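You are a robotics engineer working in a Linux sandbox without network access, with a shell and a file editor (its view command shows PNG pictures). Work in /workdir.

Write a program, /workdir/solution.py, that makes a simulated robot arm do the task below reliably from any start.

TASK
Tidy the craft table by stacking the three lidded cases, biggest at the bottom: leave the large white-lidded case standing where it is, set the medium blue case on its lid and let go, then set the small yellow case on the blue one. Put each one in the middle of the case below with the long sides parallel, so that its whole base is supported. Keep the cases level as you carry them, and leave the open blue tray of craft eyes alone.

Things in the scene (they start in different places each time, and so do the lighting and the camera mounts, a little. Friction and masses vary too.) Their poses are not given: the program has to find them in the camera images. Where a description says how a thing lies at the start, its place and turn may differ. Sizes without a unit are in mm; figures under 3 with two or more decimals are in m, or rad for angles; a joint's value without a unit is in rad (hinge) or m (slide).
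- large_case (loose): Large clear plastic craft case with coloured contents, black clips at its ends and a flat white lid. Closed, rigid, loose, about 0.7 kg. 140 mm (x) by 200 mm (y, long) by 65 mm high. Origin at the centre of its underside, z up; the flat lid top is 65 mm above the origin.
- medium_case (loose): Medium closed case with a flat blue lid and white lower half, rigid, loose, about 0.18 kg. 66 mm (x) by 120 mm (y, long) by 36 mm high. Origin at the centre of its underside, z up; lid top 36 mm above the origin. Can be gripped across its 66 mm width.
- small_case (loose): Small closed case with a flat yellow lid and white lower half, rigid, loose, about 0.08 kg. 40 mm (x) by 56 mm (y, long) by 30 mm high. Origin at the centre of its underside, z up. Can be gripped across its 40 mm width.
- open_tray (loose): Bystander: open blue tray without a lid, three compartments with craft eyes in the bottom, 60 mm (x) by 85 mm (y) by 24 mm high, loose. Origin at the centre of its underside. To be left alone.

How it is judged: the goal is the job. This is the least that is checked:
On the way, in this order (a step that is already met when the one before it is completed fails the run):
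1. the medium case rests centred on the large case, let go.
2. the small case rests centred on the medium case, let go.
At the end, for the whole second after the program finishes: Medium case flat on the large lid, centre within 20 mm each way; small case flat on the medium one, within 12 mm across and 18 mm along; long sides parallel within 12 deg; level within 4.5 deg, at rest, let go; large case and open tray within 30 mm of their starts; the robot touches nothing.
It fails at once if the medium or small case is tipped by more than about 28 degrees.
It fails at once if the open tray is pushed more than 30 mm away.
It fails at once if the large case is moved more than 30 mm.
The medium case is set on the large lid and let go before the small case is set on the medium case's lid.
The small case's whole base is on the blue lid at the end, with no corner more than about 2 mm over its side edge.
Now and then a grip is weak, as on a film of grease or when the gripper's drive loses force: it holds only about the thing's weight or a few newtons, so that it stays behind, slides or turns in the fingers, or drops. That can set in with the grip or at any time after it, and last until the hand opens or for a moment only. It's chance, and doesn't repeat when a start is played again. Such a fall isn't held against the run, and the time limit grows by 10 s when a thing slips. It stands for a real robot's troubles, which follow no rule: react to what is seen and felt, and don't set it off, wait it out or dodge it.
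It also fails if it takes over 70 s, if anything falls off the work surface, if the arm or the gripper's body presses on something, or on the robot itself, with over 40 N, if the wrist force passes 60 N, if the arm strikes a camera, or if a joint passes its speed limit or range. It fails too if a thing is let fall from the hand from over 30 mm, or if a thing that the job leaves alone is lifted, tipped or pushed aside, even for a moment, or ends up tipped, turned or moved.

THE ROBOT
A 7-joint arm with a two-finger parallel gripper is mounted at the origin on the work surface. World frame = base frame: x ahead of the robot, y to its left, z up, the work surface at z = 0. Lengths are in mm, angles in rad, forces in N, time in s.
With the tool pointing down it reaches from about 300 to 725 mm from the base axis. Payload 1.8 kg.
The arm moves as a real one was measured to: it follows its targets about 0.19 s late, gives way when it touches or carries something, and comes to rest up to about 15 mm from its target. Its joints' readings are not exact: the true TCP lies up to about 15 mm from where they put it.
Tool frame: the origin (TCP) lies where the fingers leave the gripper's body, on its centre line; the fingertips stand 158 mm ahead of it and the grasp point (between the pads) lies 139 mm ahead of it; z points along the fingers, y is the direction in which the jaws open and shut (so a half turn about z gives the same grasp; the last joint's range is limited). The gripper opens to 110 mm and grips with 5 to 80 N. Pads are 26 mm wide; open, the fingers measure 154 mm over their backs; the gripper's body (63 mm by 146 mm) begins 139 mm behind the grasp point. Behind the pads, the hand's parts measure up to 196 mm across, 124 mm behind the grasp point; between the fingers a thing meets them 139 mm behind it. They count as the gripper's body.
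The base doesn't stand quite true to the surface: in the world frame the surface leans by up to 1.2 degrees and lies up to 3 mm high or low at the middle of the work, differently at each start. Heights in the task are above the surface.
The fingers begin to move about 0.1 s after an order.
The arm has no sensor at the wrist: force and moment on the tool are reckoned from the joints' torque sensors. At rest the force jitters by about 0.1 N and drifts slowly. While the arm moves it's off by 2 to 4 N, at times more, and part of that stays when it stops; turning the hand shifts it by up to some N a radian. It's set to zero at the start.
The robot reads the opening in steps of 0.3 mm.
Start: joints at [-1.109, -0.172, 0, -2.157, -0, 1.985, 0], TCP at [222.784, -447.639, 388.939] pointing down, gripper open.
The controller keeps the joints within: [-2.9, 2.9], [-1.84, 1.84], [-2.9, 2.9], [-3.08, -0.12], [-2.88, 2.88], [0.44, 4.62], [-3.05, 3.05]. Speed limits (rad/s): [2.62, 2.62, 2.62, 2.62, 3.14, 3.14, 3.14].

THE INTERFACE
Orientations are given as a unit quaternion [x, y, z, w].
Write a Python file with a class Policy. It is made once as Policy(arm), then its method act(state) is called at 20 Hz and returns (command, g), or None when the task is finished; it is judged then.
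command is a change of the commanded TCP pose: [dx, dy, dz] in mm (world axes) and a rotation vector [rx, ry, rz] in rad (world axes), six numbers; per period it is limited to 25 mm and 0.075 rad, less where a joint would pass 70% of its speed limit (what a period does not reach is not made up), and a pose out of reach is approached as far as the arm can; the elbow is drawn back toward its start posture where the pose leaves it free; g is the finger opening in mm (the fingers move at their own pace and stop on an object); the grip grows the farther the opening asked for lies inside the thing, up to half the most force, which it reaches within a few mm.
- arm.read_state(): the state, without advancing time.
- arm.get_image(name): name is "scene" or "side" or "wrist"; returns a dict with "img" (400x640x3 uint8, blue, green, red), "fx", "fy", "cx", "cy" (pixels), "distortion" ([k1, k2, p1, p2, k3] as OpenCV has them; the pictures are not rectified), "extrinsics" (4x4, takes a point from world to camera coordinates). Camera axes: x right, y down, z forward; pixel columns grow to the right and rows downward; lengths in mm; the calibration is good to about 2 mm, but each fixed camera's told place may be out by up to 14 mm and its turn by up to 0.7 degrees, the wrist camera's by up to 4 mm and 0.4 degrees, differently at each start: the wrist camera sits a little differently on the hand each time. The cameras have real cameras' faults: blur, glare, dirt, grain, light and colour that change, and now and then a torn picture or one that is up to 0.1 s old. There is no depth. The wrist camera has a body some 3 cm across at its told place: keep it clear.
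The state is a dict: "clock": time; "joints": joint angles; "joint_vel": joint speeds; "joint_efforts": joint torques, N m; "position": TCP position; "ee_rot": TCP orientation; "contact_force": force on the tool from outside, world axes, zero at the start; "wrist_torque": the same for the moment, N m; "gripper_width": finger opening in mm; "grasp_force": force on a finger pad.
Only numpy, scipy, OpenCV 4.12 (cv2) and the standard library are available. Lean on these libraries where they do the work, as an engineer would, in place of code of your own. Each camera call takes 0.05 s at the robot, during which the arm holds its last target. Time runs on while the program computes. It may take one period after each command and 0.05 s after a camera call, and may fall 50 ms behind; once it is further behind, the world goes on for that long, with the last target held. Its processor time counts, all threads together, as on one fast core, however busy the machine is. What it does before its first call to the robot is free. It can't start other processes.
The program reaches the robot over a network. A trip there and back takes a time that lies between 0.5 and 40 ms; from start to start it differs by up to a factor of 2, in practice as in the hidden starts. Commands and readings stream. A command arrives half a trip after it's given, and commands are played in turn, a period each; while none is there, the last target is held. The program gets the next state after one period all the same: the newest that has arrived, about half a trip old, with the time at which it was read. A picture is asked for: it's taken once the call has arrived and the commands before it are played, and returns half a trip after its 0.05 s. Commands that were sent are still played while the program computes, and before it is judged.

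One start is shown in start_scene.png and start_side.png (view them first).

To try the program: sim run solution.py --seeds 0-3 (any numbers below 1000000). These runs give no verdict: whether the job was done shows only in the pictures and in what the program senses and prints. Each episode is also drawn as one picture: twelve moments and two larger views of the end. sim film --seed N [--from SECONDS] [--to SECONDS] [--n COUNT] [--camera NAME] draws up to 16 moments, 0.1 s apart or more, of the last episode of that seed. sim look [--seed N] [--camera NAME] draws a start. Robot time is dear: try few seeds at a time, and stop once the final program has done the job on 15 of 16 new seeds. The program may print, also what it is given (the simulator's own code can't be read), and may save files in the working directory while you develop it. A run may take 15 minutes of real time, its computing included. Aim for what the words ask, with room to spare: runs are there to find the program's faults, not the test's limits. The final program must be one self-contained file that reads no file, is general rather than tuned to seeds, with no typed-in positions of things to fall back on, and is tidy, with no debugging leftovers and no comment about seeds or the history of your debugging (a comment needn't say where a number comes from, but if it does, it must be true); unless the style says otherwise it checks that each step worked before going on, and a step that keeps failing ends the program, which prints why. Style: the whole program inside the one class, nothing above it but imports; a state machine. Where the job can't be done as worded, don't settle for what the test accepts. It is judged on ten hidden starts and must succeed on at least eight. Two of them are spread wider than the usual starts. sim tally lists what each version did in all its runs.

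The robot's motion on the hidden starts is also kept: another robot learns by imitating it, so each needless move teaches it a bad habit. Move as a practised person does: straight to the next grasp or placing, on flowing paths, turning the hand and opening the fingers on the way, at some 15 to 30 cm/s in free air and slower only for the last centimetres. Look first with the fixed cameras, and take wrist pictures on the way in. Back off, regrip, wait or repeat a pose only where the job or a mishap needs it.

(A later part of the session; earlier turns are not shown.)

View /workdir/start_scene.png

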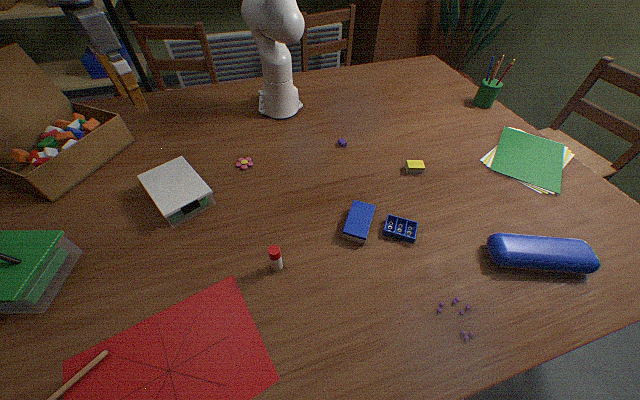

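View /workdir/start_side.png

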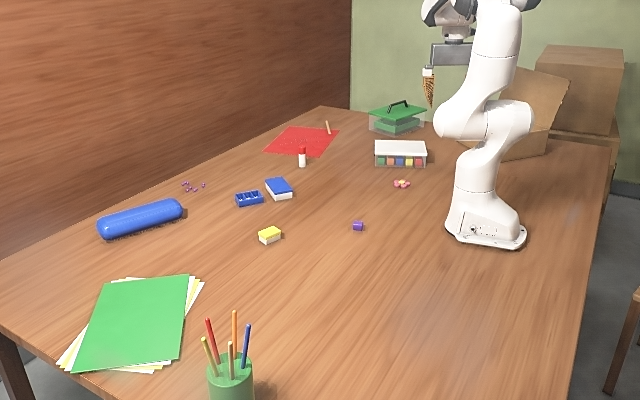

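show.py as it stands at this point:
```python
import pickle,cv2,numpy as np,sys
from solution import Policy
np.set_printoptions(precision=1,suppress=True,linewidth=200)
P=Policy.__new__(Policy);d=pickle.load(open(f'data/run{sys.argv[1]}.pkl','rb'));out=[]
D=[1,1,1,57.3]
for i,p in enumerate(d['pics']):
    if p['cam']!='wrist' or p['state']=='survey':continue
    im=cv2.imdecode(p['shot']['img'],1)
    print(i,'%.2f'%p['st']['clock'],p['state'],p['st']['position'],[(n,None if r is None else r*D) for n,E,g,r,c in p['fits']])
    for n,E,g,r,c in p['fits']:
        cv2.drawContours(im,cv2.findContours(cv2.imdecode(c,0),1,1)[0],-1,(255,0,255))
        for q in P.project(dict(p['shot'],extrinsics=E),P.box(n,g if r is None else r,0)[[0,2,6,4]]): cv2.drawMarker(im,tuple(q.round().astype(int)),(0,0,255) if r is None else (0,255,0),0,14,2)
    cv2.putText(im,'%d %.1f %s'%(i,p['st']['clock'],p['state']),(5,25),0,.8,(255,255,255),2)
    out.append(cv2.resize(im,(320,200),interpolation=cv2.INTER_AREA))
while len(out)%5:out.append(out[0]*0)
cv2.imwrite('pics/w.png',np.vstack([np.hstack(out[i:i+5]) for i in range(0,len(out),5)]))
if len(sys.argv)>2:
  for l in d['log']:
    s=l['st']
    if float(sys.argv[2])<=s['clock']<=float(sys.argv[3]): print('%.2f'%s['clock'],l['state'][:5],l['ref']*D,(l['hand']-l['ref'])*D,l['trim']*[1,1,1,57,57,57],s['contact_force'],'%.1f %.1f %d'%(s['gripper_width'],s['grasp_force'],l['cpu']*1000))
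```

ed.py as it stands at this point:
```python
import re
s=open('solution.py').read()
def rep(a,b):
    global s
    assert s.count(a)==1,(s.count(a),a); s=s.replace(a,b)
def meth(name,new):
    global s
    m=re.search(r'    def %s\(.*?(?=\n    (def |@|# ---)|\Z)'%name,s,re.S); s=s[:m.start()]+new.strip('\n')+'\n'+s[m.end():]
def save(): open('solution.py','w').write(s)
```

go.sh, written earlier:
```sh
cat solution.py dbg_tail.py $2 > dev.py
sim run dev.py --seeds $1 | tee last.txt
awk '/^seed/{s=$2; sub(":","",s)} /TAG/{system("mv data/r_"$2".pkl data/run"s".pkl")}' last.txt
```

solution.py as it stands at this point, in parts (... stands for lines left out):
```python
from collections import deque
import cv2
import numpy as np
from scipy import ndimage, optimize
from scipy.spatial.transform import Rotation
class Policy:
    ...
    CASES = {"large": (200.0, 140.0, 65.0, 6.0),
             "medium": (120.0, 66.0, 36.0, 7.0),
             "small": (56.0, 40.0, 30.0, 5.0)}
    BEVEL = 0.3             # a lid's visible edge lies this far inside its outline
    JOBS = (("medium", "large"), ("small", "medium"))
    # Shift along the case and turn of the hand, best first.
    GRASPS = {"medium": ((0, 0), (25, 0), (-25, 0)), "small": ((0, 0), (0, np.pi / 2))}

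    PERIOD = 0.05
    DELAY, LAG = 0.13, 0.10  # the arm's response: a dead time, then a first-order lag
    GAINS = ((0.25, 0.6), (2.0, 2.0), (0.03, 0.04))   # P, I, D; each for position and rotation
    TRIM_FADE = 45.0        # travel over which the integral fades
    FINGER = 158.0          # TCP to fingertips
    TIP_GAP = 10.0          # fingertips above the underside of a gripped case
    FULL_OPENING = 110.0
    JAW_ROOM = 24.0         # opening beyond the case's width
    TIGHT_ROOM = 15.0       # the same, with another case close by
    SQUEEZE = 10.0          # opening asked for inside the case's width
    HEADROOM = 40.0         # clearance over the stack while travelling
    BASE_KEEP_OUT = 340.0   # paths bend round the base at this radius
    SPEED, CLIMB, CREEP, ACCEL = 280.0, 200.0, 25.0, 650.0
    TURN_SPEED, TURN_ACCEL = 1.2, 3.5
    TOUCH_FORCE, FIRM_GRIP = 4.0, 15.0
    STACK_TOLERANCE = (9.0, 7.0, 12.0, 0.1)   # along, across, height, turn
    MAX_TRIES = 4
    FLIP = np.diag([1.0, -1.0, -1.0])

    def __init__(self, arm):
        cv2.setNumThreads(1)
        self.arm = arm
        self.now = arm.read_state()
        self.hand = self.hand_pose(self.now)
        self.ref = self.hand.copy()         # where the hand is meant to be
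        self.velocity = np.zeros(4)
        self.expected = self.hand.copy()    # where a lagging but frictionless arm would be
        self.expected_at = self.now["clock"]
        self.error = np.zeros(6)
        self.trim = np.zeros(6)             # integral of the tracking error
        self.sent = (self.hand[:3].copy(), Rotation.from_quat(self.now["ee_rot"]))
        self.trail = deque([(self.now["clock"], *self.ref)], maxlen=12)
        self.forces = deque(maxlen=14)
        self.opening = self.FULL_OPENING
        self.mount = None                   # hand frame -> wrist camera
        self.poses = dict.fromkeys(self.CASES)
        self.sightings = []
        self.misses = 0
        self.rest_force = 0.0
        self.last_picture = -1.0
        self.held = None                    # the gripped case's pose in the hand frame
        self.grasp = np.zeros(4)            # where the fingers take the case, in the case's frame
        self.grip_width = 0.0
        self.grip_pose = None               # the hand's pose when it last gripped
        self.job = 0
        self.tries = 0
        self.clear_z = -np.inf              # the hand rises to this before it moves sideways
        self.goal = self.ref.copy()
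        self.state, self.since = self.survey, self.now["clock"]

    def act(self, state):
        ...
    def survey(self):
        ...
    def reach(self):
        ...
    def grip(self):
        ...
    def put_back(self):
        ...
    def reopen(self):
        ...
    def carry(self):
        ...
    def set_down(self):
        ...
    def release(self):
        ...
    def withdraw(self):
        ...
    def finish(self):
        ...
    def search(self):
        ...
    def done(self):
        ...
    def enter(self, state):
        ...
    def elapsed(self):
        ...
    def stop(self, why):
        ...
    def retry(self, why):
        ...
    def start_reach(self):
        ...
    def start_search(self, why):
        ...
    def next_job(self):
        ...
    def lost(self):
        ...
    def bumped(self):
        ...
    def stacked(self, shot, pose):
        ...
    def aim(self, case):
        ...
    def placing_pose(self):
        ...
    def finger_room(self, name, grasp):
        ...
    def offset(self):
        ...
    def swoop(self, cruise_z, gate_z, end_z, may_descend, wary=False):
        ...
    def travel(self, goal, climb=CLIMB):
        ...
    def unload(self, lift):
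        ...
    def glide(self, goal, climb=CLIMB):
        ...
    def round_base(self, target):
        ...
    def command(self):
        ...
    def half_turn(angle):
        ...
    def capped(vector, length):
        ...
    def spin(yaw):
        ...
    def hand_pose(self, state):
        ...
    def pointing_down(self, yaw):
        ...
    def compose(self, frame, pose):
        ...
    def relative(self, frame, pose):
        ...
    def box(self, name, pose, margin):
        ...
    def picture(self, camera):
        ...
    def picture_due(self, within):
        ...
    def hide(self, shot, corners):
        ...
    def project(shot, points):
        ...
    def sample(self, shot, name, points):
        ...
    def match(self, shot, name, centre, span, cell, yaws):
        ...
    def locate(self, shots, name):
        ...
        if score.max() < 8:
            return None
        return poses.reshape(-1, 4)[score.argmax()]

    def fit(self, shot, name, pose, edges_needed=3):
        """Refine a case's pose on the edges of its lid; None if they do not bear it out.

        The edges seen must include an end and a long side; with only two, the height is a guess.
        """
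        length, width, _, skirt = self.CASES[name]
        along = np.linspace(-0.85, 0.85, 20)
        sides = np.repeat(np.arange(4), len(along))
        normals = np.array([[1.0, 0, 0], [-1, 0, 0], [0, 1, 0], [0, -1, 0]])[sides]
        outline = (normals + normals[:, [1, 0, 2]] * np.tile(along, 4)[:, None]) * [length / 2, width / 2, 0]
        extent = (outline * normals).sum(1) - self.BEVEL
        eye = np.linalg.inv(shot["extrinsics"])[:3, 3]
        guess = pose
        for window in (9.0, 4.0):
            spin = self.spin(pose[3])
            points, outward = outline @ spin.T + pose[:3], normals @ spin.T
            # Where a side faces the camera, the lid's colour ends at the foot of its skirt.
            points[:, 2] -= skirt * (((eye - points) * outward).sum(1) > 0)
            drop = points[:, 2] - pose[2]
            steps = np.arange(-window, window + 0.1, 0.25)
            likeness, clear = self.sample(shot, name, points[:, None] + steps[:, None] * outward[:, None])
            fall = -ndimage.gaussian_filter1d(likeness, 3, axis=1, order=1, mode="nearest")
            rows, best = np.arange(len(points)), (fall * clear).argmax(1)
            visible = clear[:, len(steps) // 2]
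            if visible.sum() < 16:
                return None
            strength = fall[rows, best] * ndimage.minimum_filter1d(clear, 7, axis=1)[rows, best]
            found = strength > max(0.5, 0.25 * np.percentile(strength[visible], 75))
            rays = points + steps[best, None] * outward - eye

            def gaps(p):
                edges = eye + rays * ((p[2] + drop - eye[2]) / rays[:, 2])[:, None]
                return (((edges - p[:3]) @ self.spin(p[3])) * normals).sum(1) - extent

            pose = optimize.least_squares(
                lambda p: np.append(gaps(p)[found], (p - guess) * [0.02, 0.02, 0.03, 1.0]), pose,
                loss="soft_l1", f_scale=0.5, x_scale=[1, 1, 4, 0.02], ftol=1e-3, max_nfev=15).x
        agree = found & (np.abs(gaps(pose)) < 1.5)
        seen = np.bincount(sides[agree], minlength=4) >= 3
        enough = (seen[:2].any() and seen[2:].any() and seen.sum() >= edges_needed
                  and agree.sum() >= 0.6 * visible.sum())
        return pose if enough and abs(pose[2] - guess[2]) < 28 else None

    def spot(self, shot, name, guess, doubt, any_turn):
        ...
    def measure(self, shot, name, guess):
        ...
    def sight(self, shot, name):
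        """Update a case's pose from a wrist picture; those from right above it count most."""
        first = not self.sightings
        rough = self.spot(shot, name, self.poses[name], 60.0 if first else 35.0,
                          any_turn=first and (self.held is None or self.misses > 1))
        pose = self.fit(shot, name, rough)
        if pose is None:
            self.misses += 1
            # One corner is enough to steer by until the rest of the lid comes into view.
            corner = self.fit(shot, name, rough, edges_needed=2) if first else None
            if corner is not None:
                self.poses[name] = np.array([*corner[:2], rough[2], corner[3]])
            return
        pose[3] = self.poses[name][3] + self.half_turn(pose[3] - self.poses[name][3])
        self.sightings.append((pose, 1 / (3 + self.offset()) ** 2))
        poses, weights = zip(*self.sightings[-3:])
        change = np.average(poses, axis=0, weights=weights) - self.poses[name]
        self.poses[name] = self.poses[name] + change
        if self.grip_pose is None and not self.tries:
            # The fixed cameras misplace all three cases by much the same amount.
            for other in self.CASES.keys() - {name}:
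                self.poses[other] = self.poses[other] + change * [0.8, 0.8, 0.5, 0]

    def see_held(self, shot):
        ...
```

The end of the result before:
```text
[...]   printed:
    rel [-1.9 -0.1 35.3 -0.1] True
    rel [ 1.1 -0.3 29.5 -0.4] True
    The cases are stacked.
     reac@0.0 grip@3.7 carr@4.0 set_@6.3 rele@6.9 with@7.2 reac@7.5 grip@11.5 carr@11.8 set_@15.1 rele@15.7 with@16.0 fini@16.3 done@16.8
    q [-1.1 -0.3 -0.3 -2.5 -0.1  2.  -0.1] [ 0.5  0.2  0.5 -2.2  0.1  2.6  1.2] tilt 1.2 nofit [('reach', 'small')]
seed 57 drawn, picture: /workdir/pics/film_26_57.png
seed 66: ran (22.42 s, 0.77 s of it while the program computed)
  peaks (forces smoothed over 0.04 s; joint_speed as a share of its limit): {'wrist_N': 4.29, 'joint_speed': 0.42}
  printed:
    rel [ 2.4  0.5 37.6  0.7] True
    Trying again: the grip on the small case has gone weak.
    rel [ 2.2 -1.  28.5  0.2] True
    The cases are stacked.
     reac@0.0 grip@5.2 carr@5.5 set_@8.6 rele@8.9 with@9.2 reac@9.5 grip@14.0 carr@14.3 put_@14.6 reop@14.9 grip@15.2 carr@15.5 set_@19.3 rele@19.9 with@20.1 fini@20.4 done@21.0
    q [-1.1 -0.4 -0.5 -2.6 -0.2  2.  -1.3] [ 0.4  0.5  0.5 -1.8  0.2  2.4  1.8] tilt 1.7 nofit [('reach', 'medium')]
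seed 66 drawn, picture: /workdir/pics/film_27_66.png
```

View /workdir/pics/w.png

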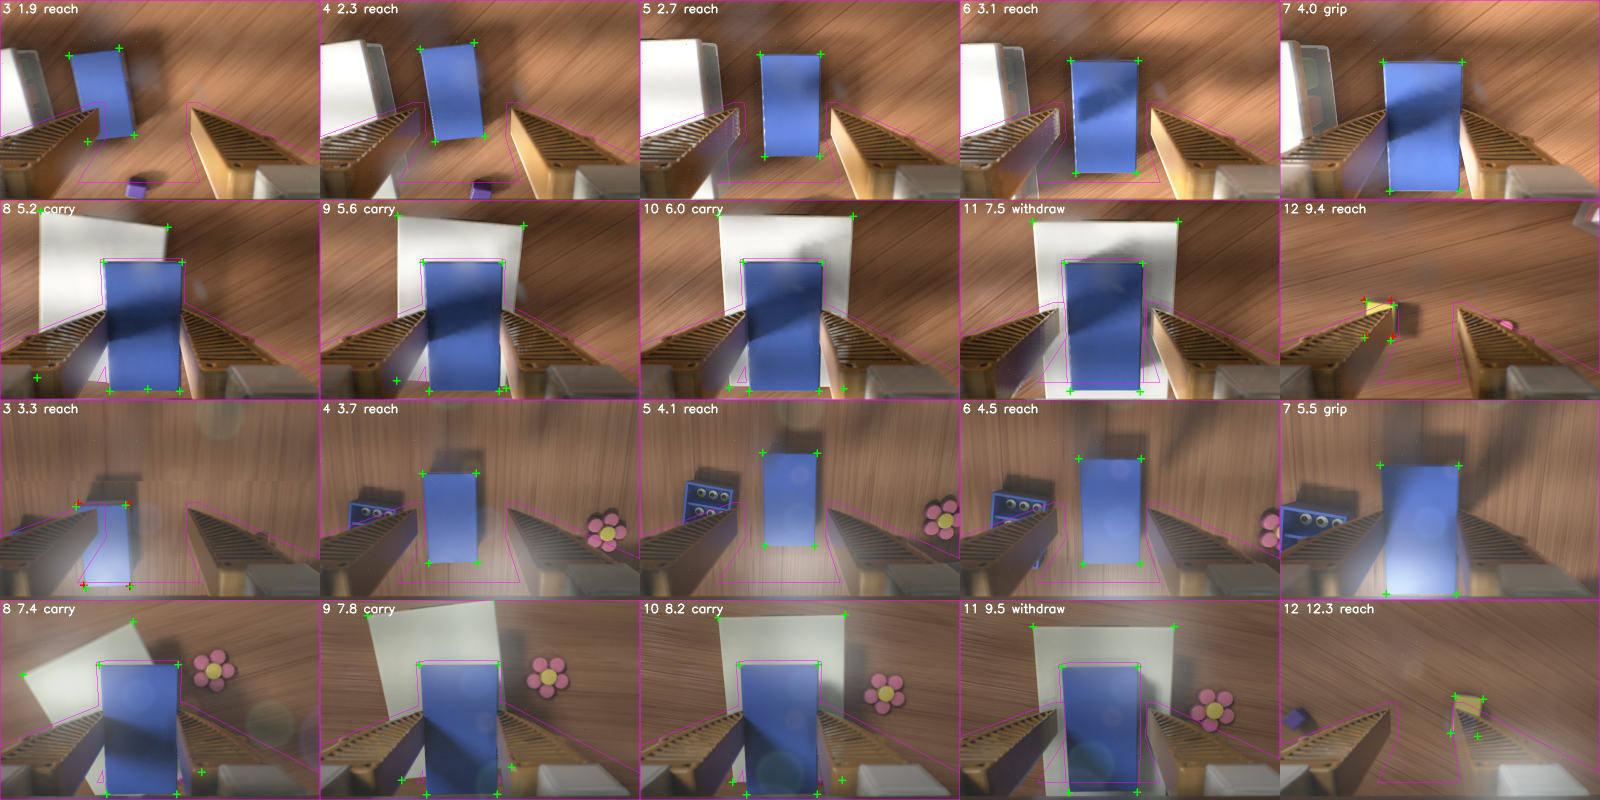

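```bash
cd /workdir; python3 show.py 51 3.5 4.3 | grep -E '^[0-9]+\.' | awk '{printf "%s:%s ",$1,$(NF-1)}'; echo; python3 show.py 66 14.2 15 | grep -E '^[0-9]+\.' | awk '{printf "%s:%s ",$1,$(NF-1)}'; echo
python3 - <<'E'
from ed import *
import ed
a=ed.s.index("    PERIOD = 0.05");b=ed.s.index("    def __init__")
rep(ed.s[a:b],'''    # The hand.
    FINGER = 158.0          # TCP to fingertips
    TIP_GAP = 10.0          # fingertips above the underside of a gripped case
    FULL_OPENING = 110.0
    JAW_ROOM = 24.0         # opening beyond the case's width
    TIGHT_ROOM = 15.0       # the same, with another case close by
    SQUEEZE = 10.0          # opening asked for inside the case's width
    FLIP = np.diag([1.0, -1.0, -1.0])       # between the hand frame and the tool frame

    # Paths.
    HEADROOM = 40.0         # clearance over the stack while travelling
    BASE_KEEP_OUT = 340.0   # paths bend round the base at this radius
    SPEED, CLIMB, CREEP, ACCEL = 280.0, 200.0, 25.0, 650.0
    TURN_SPEED, TURN_ACCEL = 1.2, 3.5

    # Tracking.
    PERIOD = 0.05
    DELAY, LAG = 0.13, 0.10                 # the arm's response: dead time, then first-order lag
    GAINS = ((0.25, 0.6), (2.0, 2.0), (0.03, 0.04))     # P, I, D; each for position and rotation
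    TRIM_FADE = 45.0        # travel over which the integral fades

    # Checks.
    TOUCH_FORCE, FIRM_GRIP = 4.0, 15.0
    STACK_TOLERANCE = (9.0, 7.0, 12.0, 0.1)             # along, across, height, turn
    MAX_TRIES = 4           # failed steps allowed for each case

''')
save()
E
sim run solution.py --seeds 500-503 | tee f1.txt; sim run solution.py --seeds 504-507 | tee f2.txt
```

```text
3.52:0.0 3.58:0.0 3.62:40.8 3.76:40.0 3.81:16.4 3.86:5.5 3.91:4.8 3.96:4.7 4.01:4.6 4.06:4.6 4.11:4.6 4.16:4.6 4.21:4.6 4.26:4.6 
14.24:0.0 14.29:0.0 14.34:41.6 14.47:40.0 14.53:40.0 14.57:9.0 14.62:4.7 14.68:4.3 14.72:4.2 14.78:4.2 14.82:4.2 14.88:4.2 14.93:4.2 14.97:4.2 
seed 500: ran (22.63 s, 0.48 s of it while the program computed)
  peaks (forces smoothed over 0.04 s; joint_speed as a share of its limit): {'wrist_N': 5.56, 'joint_speed': 0.5}
  printed:
    The cases are stacked.
seed 501: ran (23.11 s, 0.48 s of it while the program computed)
  peaks (forces smoothed over 0.04 s; joint_speed as a share of its limit): {'wrist_N': 6.27, 'joint_speed': 0.31}
  printed:
    Trying again: the medium case slipped out of the fingers.
    The cases are stacked.
seed 502: ran (28.39 s, 0.48 s of it while the program computed)
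  peaks (forces smoothed over 0.04 s; joint_speed as a share of its limit): {'wrist_N': 4.15, 'joint_speed': 0.53}
  printed:
    Trying again: the medium case slipped out of the fingers.
    Trying again: the medium case stands off centre.
    The cases are stacked.
seed 503: ran (18.64 s, 0.49 s of it while the program computed)
  peaks (forces smoothed over 0.04 s; joint_speed as a share of its limit): {'wrist_N': 6.74, 'joint_speed': 0.54}
  printed:
    The cases are stacked.
seed 500 drawn, picture: /workdir/pics/film_31_500.png
seed 501 drawn, picture: /workdir/pics/film_31_501.png
seed 502 drawn, picture: /workdir/pics/film_31_502.png
seed 503 drawn, picture: /workdir/pics/film_31_503.png
4 run
seed 504: ran (19.91 s, 0.47 s of it while the program computed)
  peaks (forces smoothed over 0.04 s; joint_speed as a share of its limit): {'wrist_N': 4.89, 'joint_speed': 0.34}
  printed:
    Trying again: the grip on the small case has gone weak.
    The cases are stacked.
seed 505: ran (23.28 s, 0.48 s of it while the program computed)
  peaks (forces smoothed over 0.04 s; joint_speed as a share of its limit): {'wrist_N': 5.58, 'joint_speed': 0.31}
  printed:
    Trying again: the grip on the medium case has gone weak.
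    The cases are stacked.
seed 506: ran (21.2 s, 0.49 s of it while the program computed)
  peaks (forces smoothed over 0.04 s; joint_speed as a share of its limit): {'wrist_N': 4.71, 'joint_speed': 0.55}
  printed:
    The cases are stacked.
seed 507: ran (20.62 s, 0.48 s of it while the program computed)
  peaks (forces smoothed over 0.04 s; joint_speed as a share of its limit): {'wrist_N': 5.17, 'joint_speed': 0.36}
  printed:
    The cases are stacked.
seed 504 drawn, picture: /workdir/pics/film_35_504.png
seed 505 drawn, picture: /workdir/pics/film_35_505.png
seed 506 drawn, picture: /workdir/pics/film_35_506.png
seed 507 drawn, picture: /workdir/pics/film_35_507.png
4 run
```

```bash
cd /workdir; f=$(sim film --seed 502 --from 4 --to 19 --n 16 --camera wrist | grep -o '/workdir.*png'); cp $f pics/a.png
```

View /workdir/pics/a.png

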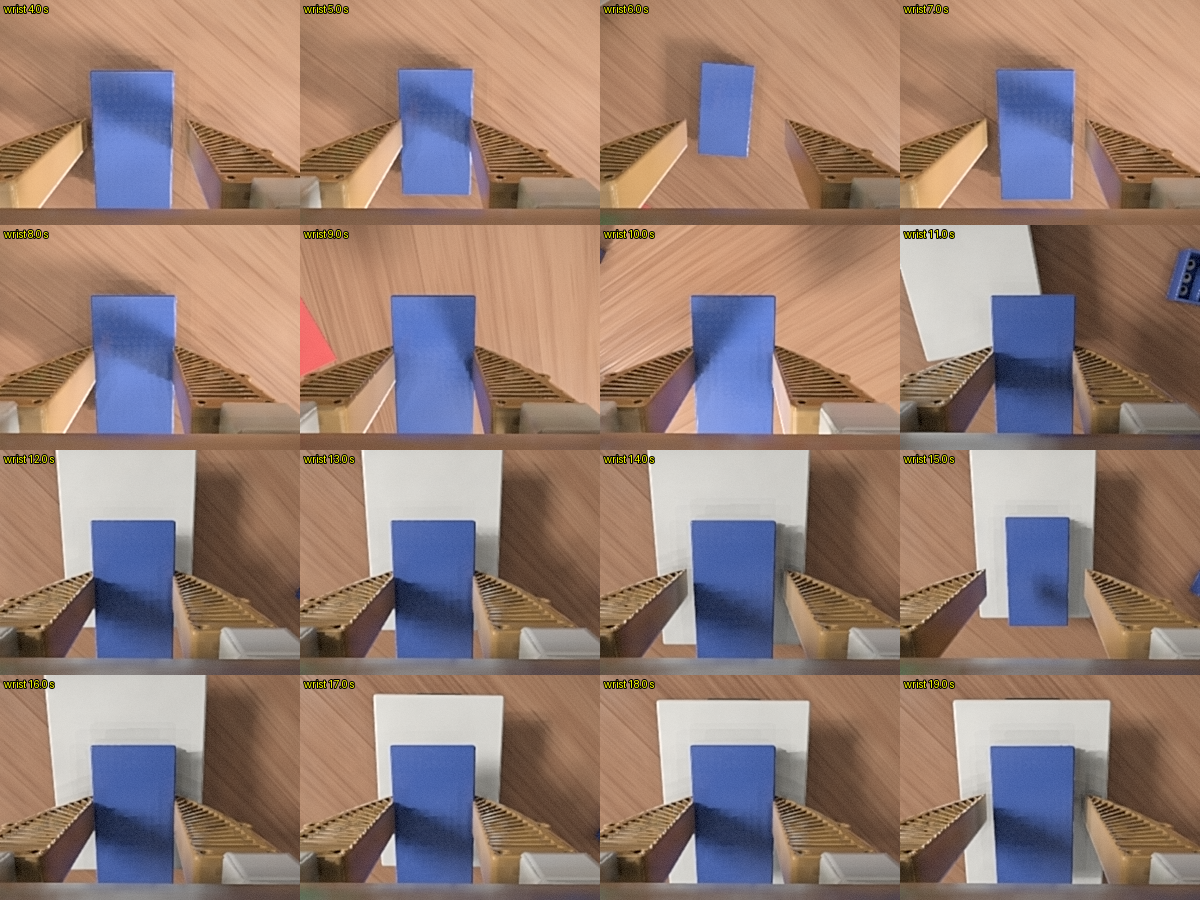

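```bash
cd /workdir; echo "    TMAX = 11" > short.py; bash go.sh 502 short.py; python3 show.py 502; python3 - <<'E'
import pickle,numpy as np,glob
np.set_printoptions(precision=0,suppress=True)
for f in sorted(glob.glob('data/run*.pkl')):
    d=pickle.load(open(f,'rb'))['pics'];c=[p for p in d if p['state']=='carry' and p['job']==0];e=d[-1]['poses']['large']
    print(f[8:-4],(d[2]['poses']['large']-e)[:2],[(p['poses']['large']-e)[:2].round().tolist() for p in c][:7])
E
```

View /workdir/pics/w.png

```text
seed 502: ran (12.48 s, 0.97 s of it while the program computed)
  peaks (forces smoothed over 0.04 s; joint_speed as a share of its limit): {'wrist_N': 4.08, 'joint_speed': 0.53}
  printed:
    TAG 178150
seed 502 drawn, picture: /workdir/pics/film_36_502.png
1 run
3 2.21 reach [ 491.6 -431.3  279.9] [('medium', array([ 529.1, -455.8,   29.3,   39.9]))]
4 2.60 reach [ 541.9 -437.9  257.2] [('medium', array([ 528.9, -455.9,   32.6,   38.8]))]
5 2.98 reach [ 545.7 -449.8  237.9] [('medium', array([ 528.7, -455.7,   33.4,   38.6]))]
6 3.38 reach [ 532.3 -457.9  211. ] [('medium', array([ 529. , -455.2,   32.2,   38.6]))]
7 4.36 grip [ 529.  -455.7  164.1] [('medium', array([  -1.3,   -0.3, -137.4,   -0.1]))]
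8 7.89 carry [572.3 278.  275.1] [('medium', array([  -1.4,    0.1, -137.5,   -0. ])), ('large', None), ('large', None)]
9 8.28 carry [580.6 330.5 272.8] [('medium', array([  -1.5,    0.1, -137.6,   -0. ])), ('large', None), ('large', None)]
10 8.67 carry [587.3 339.3 274.2] [('medium', array([  -1.4,    0.1, -137.4,   -0. ])), ('large', None), ('large', None)]
11 9.07 carry [587.5 341.9 274.4] [('medium', array([  -1.5,    0.1, -137.6,    0. ])), ('large', None), ('large', None)]
12 9.47 carry [586.8 344.3 273.6] [('medium', array([  -1.5,    0.1, -137.6,    0. ])), ('large', None), ('large', None)]
13 9.88 carry [587.3 344.7 272.8] [('medium', array([  -1.4,    0.1, -137.5,    0.1])), ('large', None), ('large', None)]
1 [ 8. -5.] [[8.0, -5.0], [8.0, -5.0], [1.0, 0.0], [1.0, 0.0], [1.0, -0.0], [0.0, 0.0], [0.0, 0.0]]
100 [-10.  11.] [[-3.0, 5.0], [-3.0, 5.0], [-0.0, -1.0]]
101 [13. 10.] [[10.0, 16.0], [10.0, 16.0], [1.0, -0.0], [1.0, -0.0]]
102 [-23.   1.] [[-22.0, -9.0], [-1.0, -1.0], [0.0, -0.0]]
103 [ 9. 15.] [[6.0, 23.0], [6.0, 23.0], [0.0, 0.0], [0.0, 0.0]]
13 [ 1. 17.] [[13.0, 16.0], [1.0, 0.0], [1.0, -0.0]]
20 [-3.  9.] [[-3.0, 9.0], [-3.0, 9.0], [0.0, -1.0]]
21 [-12.   6.] [[1.0, -1.0], [1.0, -1.0], [0.0, -1.0]]
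23 [-18.  18.] [[-18.0, 18.0], [-18.0, 18.0], [-18.0, 18.0], [0.0, -0.0], [0.0, -0.0]]
3 [ 6. 11.] []
32 [-14.  11.] [[-14.0, 11.0], [-14.0, 11.0], [0.0, -0.0], [0.0, -0.0]]
37 [ 7. 12.] [[-11.0, 25.0], [-11.0, 25.0], [-0.0, 1.0], [0.0, 0.0]]
502 [23. 14.] [[0.0, 0.0], [0.0, 0.0], [0.0, 0.0], [0.0, 0.0], [0.0, 0.0], [0.0, 0.0]]
51 [-17.  -6.] [[-8.0, -6.0], [-8.0, -6.0], [0.0, -0.0]]
57 [-14.  10.] [[-4.0, 1.0], [-0.0, 0.0], [0.0, -1.0]]
6 [-3. 17.] [[-3.0, 17.0], [1.0, -3.0], [1.0, -2.0]]
66 [-15. -18.] [[-21.0, -26.0], [1.0, 1.0], [1.0, 0.0]]
8 [10. -4.] [[10.0, -4.0], [10.0, -4.0], [1.0, -0.0]]
```

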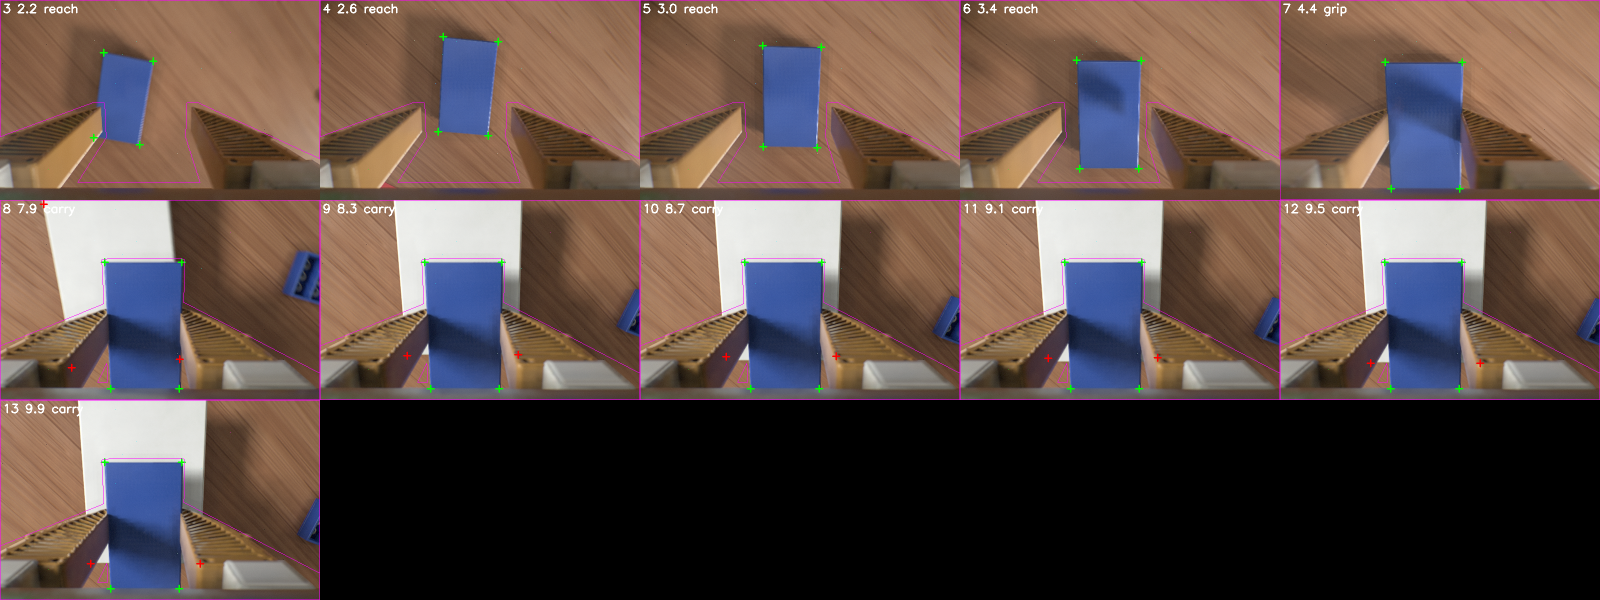

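```bash
cd /workdir; python3 - <<'E'
from ed import *
rep('''        if self.grip_pose is None and not self.tries:
            # The fixed cameras misplace all three cases by much the same amount.
            for other in self.CASES.keys() - {name}:
                self.poses[other] = self.poses[other] + change * [0.8, 0.8, 0.5, 0]
''','')
rep('''        change = np.average(poses, axis=0, weights=weights) - self.poses[name]
        self.poses[name] = self.poses[name] + change
''','''        self.poses[name] = np.average(poses, axis=0, weights=weights)
''')
rep('''(seen[:2].any() and seen[2:].any() and seen.sum() >= edges_needed
                  and agree.sum() >= 0.6 * visible.sum())''','seen.sum() >= edges_needed and agree.sum() >= 0.6 * visible.sum()')
rep("The edges seen must include an end and a long side; with only two, the height is a guess.","Three edges fix the pose; what two leave open stays as it was given.")
rep("# One corner is enough to steer by","# Two edges are enough to steer by")
rep('''            corner = self.fit(shot, name, rough, edges_needed=2) if first else None
            if corner is not None:
                self.poses[name] = np.array([*corner[:2], rough[2], corner[3]])''','''            part = self.fit(shot, name, rough, edges_needed=2) if first else None
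            if part is not None:
                self.poses[name] = np.array([*part[:2], rough[2], part[3]])''')
save()
E
cat > i2.py <<'E'
    TMAX = 11.5
    def survey(s):
        super().survey(); s.poses['large'] = s.poses['large'] - [23, 14, 0, 0]
E
bash go.sh 502 i2.py; python3 show.py 502 | tail -6 | cut -c1-200
md5sum solution.py; for r in 600-603 604-607; do sim run solution.py --seeds $r; done | tee g1.txt
```

```text
seed 502: ran (13.01 s, 0.86 s of it while the program computed)
  peaks (forces smoothed over 0.04 s; joint_speed as a share of its limit): {'wrist_N': 4.13, 'joint_speed': 0.53}
  printed:
    Trying again: the medium case slipped out of the fingers.
    rel [-603.  -528.5  -34.    -6.9] False
    TAG 178150
seed 502 drawn, picture: /workdir/pics/film_37_502.png
1 run
9 5.78 reach [ 534.9 -414.   289.5] [('medium', array([ 530.4, -458.2,   33.1,   38.2]))]
10 6.17 reach [ 524.4 -434.1  292.6] [('medium', array([ 531.4, -460.8,   27.4,   37.1]))]
11 6.57 reach [ 527.8 -455.6  245.6] [('medium', array([ 530.4, -457.2,   32.3,   38.5]))]
12 6.95 reach [ 532.7 -459.5  200.2] [('medium', array([ 530.5, -456.5,   31.9,   38.4]))]
13 7.83 grip [ 530.7 -457.4  164.9] [('medium', array([  -1.3,   -0.6, -137.4,    0.2]))]
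14 11.43 carry [572.7 289.  277.1] [('medium', array([  -1.3,    0. , -137.3,    0.2])), ('large', None), ('large', array([584.2, 347.7,  68.6,  46.4]))]
13b0655cb54f4e01b5f75b886e73fc8c  solution.py
seed 600: ran (18.78 s, 0.47 s of it while the program computed)
  peaks (forces smoothed over 0.04 s; joint_speed as a share of its limit): {'wrist_N': 4.64, 'joint_speed': 0.54}
  printed:
    The cases are stacked.
seed 601: ran (21.97 s, 0.47 s of it while the program computed)
  peaks (forces smoothed over 0.04 s; joint_speed as a share of its limit): {'wrist_N': 5.44, 'joint_speed': 0.22}
  printed:
    Trying again: the grip on the small case has gone weak.
    The cases are stacked.
seed 602: ran (20.22 s, 0.46 s of it while the program computed)
  peaks (forces smoothed over 0.04 s; joint_speed as a share of its limit): {'wrist_N': 4.39, 'joint_speed': 0.27}
  printed:
    The cases are stacked.
seed 603: ran (19.22 s, 0.47 s of it while the program computed)
  peaks (forces smoothed over 0.04 s; joint_speed as a share of its limit): {'wrist_N': 5.58, 'joint_speed': 0.52}
  printed:
    The cases are stacked.
seed 600 drawn, picture: /workdir/pics/film_41_600.png
seed 601 drawn, picture: /workdir/pics/film_41_601.png
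seed 602 drawn, picture: /workdir/pics/film_41_602.png
seed 603 drawn, picture: /workdir/pics/film_41_603.png
4 run
seed 604: ran (20.27 s, 0.47 s of it while the program computed)
  peaks (forces smoothed over 0.04 s; joint_speed as a share of its limit): {'wrist_N': 6.45, 'joint_speed': 0.56}
  printed:
    The cases are stacked.
seed 605: ran (19.72 s, 0.47 s of it while the program computed)
  peaks (forces smoothed over 0.04 s; joint_speed as a share of its limit): {'wrist_N': 6.91, 'joint_speed': 0.56}
  printed:
    The cases are stacked.
seed 606: ran (19.55 s, 0.47 s of it while the program computed)
  peaks (forces smoothed over 0.04 s; joint_speed as a share of its limit): {'wrist_N': 4.64, 'joint_speed': 0.56}
  printed:
    The cases are stacked.
seed 607: ran (20.06 s, 0.48 s of it while the program computed)
  peaks (forces smoothed over 0.04 s; joint_speed as a share of its limit): {'wrist_N': 4.77, 'joint_speed': 0.55}
  printed:
    The cases are stacked.
seed 604 drawn, picture: /workdir/pics/film_45_604.png
seed 605 drawn, picture: /workdir/pics/film_45_605.png
seed 606 drawn, picture: /workdir/pics/film_45_606.png
seed 607 drawn, picture: /workdir/pics/film_45_607.png
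4 run
```

```bash
cd /workdir; sed -i 's/TMAX = 11.5/TMAX = 25/' i2.py; printf '    def next_job(s):\n        s.enter(s.done)\n' >> i2.py; bash go.sh 502 i2.py; python3 show.py 502 | grep carry | cut -c1-200
for r in 608-611 612-615; do sim run solution.py --seeds $r; done | tee g2.txt | grep -v drawn; md5sum solution.py
python3 - <<'E'
import re,cv2,numpy as np
fs=re.findall(r'/workdir/\S+png',open('g1.txt').read()+open('g2.txt').read());o=[]
for f in fs:
    m=cv2.imread(f);o.append(np.hstack([m[:225,:300],m[450:675,900:],cv2.resize(m[675:,75:525],(225,225),interpolation=cv2.INTER_AREA)]));cv2.putText(o[-1],f[-7:-4],(5,215),0,.7,(255,255,255),2)
cv2.imwrite('pics/a.png',np.vstack([np.hstack(o[i:i+2]) for i in range(0,16,2)]))
E
```

View /workdir/pics/a.png

```text
seed 502: ran (13.25 s, 0.81 s of it while the program computed)
  peaks (forces smoothed over 0.04 s; joint_speed as a share of its limit): {'wrist_N': 4.12, 'joint_speed': 0.53}
  printed:
    rel [-2.  -0.7 36.1 -0.1] True
     reac@0.0 grip@4.0 carr@4.3 set_@10.4 rele@11.1 with@11.3 done@11.7
    TAG 178150
seed 502 drawn, picture: /workdir/pics/film_46_502.png
1 run
8 7.93 carry [572.4 290.1 276.7] [('medium', array([  -1.1,   -0.1, -137. ,    0.3])), ('large', None), ('large', array([622.4, 387.5,  69.1,  46.7]))]
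9 8.32 carry [584.  338.5 275.2] [('medium', array([  -1.1,   -0. , -137.1,    0.2])), ('large', None), ('large', array([651.9, 415.9,  68.1,  45.3]))]
10 8.71 carry [615.1 381.  278.2] [('medium', array([  -1.1,    0. , -137. ,    0.1])), ('large', array([606.1, 369.9,  69.4,  44.9]))]
11 9.11 carry [647.2 409.9 272.9] [('medium', array([  -0.9,    0.1, -136.6,    0.1])), ('large', None)]
12 9.49 carry [650.1 412.2 276.9] [('medium', array([  -1. ,    0.1, -136.8,    0.1])), ('large', None)]
13 9.88 carry [622.6 384.1 278.5] [('medium', array([  -1.3,    0.1, -137.3,    0. ])), ('large', array([604.9, 368.6,  69.2,  44.8]))]
14 10.27 carry [604.3 368.  273.2] [('medium', array([  -1.2,    0.1, -137.3,    0.1])), ('large', array([605.2, 369.1,  68.7,  45. ]))]
seed 608: ran (19.72 s, 0.47 s of it while the program computed)
  peaks (forces smoothed over 0.04 s; joint_speed as a share of its limit): {'wrist_N': 5.97, 'joint_speed': 0.54}
  printed:
    The cases are stacked.
seed 609: ran (19.5 s, 0.47 s of it while the program computed)
  peaks (forces smoothed over 0.04 s; joint_speed as a share of its limit): {'wrist_N': 4.77, 'joint_speed': 0.55}
  printed:
    The cases are stacked.
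seed 610: ran (19.11 s, 0.47 s of it while the program computed)
  peaks (forces smoothed over 0.04 s; joint_speed as a share of its limit): {'wrist_N': 7.31, 'joint_speed': 0.56}
  printed:
    The cases are stacked.
seed 611: ran (25.36 s, 0.47 s of it while the program computed)
  peaks (forces smoothed over 0.04 s; joint_speed as a share of its limit): {'wrist_N': 5.74, 'joint_speed': 0.28}
  printed:
    Trying again: the medium case slipped out of the fingers.
    The cases are stacked.
4 run
seed 612: ran (20.7 s, 0.48 s of it while the program computed)
  peaks (forces smoothed over 0.04 s; joint_speed as a share of its limit): {'wrist_N': 4.44, 'joint_speed': 0.3}
  printed:
    The cases are stacked.
seed 613: ran (20.81 s, 0.5 s of it while the program computed)
  peaks (forces smoothed over 0.04 s; joint_speed as a share of its limit): {'wrist_N': 5.87, 'joint_speed': 0.55}
  printed:
    The cases are stacked.
seed 614: ran (20.8 s, 0.5 s of it while the program computed)
  peaks (forces smoothed over 0.04 s; joint_speed as a share of its limit): {'wrist_N': 5.18, 'joint_speed': 0.35}
  printed:
    The cases are stacked.
seed 615: ran (21.57 s, 0.5 s of it while the program computed)
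  peaks (forces smoothed over 0.04 s; joint_speed as a share of its limit): {'wrist_N': 7.48, 'joint_speed': 0.56}
  printed:
    The cases are stacked.
4 run
13b0655cb54f4e01b5f75b886e73fc8c  solution.py
```

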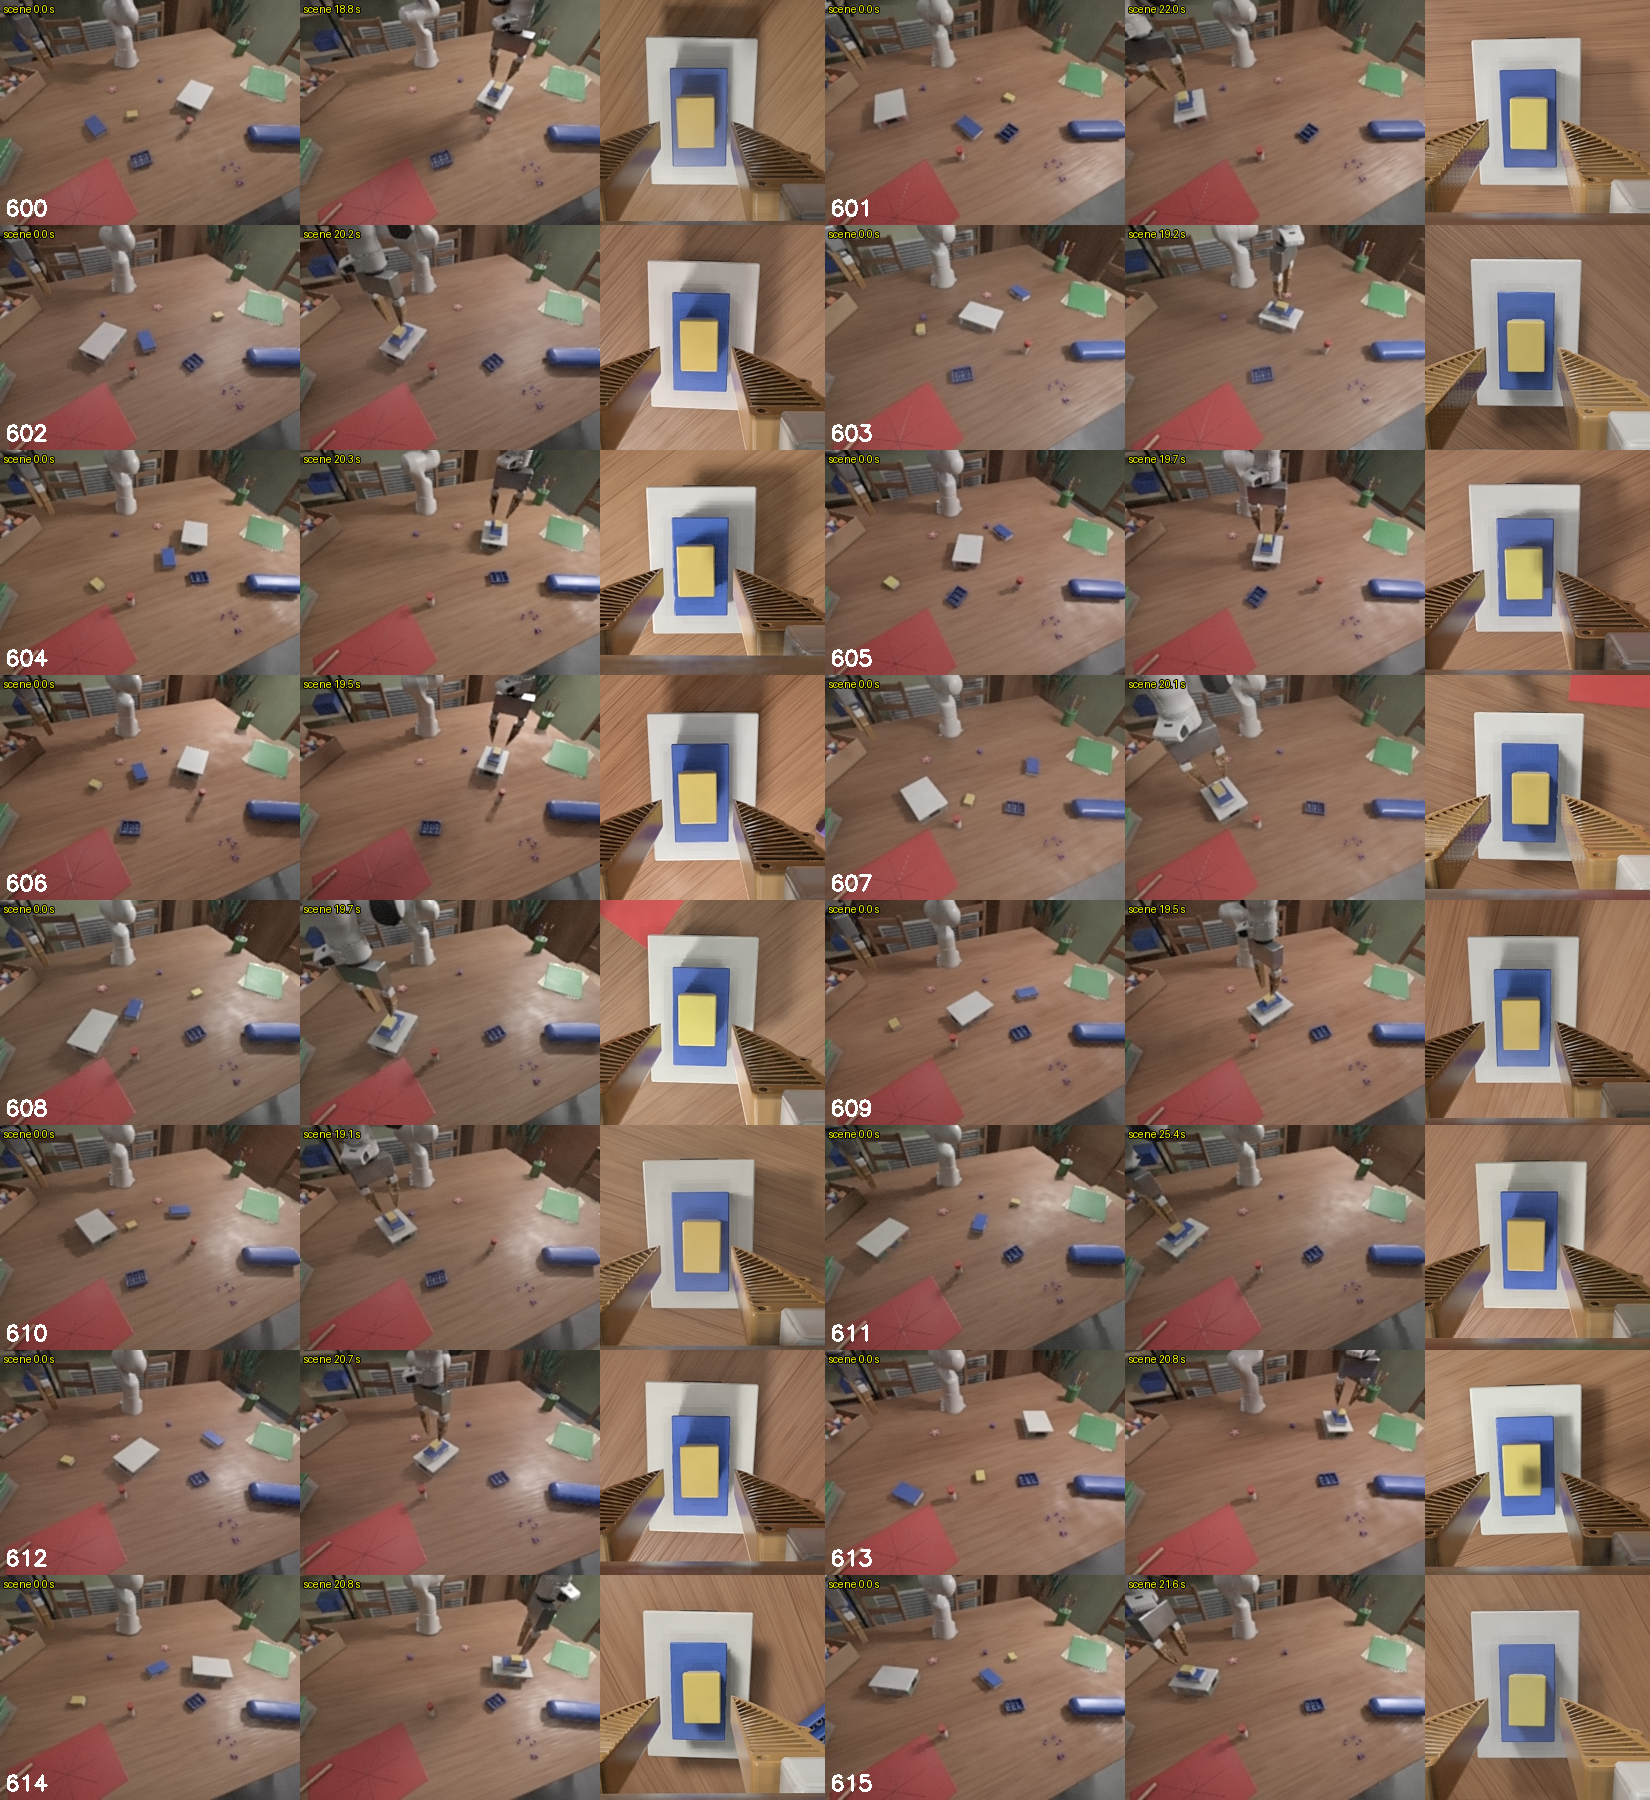

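```bash
cd /workdir; cat > rp.py <<'E'
import pickle,glob,cv2,numpy as np
from solution import Policy
for f in sorted(glob.glob('data/run*.pkl')):
    if f.endswith(('run1.pkl','run3.pkl')):continue
    D=pickle.load(open(f,'rb'));d=D['pics'];out=[]
    for job,state,n in((0,'reach','medium'),(0,'carry','large'),(1,'reach','small'),(1,'carry','medium')):
        ps=[(p,x) for p in d if p['job']==job and p['state']==state for x in [[x for x in p['fits'] if x[0]==n]] if x]
        if not ps:continue
        truth=[x[0][3] for p,x in ps if x[0][3] is not None][0];e=[]
        for p,x in ps:
            P=Policy.__new__(Policy);P.sightings=[];P.misses=0;P.held=p['held'];P.poses=dict(p['poses']);P.hand=P.hand_pose(p['st'])
            P.goal=[l['goal'] for l in D['log'] if l['st']['clock']<p['st']['clock']][-1]
            P.sight(dict(p['shot'],img=cv2.GaussianBlur(cv2.imdecode(p['shot']['img'],1),(3,3),.7),clear=cv2.imdecode(x[0][4],0)),n)
            if P.sightings:break
            e.append('%d>%d'%(np.linalg.norm((p['poses'][n]-truth)[:2]),np.linalg.norm((P.poses[n]-truth)[:2])))
        out.append(e)
    print(f[8:-4],out)
E
python3 rp.py
```

```text
100 [[], ['6>6'], [], []]
101 [[], ['18>7'], [], []]
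102 [[], ['23>1'], [], ['1>1']]
103 [[], ['23>19'], [], []]
13 [[], [], [], []]
20 [[], ['10>30'], [], []]
21 [[], ['0>1'], [], []]
23 [[], ['26>26', '26>0'], [], []]
32 [[], ['18>12'], [], []]
37 [[], ['26>26'], [], []]
502 [[], ['35>24', '24>64']]
51 [[], ['10>21'], [], ['1>0']]
57 [[], [], ['18>0'], []]
6 [[], [], [], []]
66 [['14>11'], [], [], []]
8 [[], ['10>10'], [], ['4>4']]
```

```bash
cd /workdir; md5sum solution.py; grep -n -i -E 'seed|pickle|open\(|debug|print' solution.py; grep -n -E '^[^ ]' solution.py; sim tally | tail -8
```

```text
13b0655cb54f4e01b5f75b886e73fc8c  solution.py
175:    def reopen(self):
257:            print("The cases are stacked.")
306:        print(f"Stopping: {why}.")
315:        print(f"Trying again: {why}.")
1:from collections import deque
3:import cv2
4:import numpy as np
5:from scipy import ndimage, optimize
6:from scipy.spatial.transform import Rotation
9:class Policy:
version 10, dev.py: 1 runs, on seeds 13; peak wrist force 27 N, highest fall 48 mm, largest shift of a thing to be left alone 15 mm
version 11, dev.py: 1 runs, on seeds 13; peak wrist force 6 N, highest fall 0 mm, largest shift of a thing to be left alone 0 mm
version 12, dev.py: 8 runs, on seeds 37,51,57,66,100-103; peak wrist force 6 N, highest fall 0 mm, largest shift of a thing to be left alone 0 mm
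version 13, solution.py: 8 runs, on seeds 500-507; peak wrist force 7 N, highest fall 0 mm, largest shift of a thing to be left alone 0 mm
version 14, dev.py: 1 runs, on seeds 502; peak wrist force 4 N, highest fall 0 mm, largest shift of a thing to be left alone 0 mm
version 15, dev.py: 1 runs, on seeds 502; peak wrist force 4 N, highest fall 0 mm, largest shift of a thing to be left alone 0 mm
version 16, solution.py as it stands: 16 runs, on seeds 600-615; peak wrist force 8 N, highest fall 0 mm, largest shift of a thing to be left alone 0 mm
version 17, dev.py: 1 runs, on seeds 502; peak wrist force 4 N, highest fall 0 mm, largest shift of a thing to be left alone 0 mm
```

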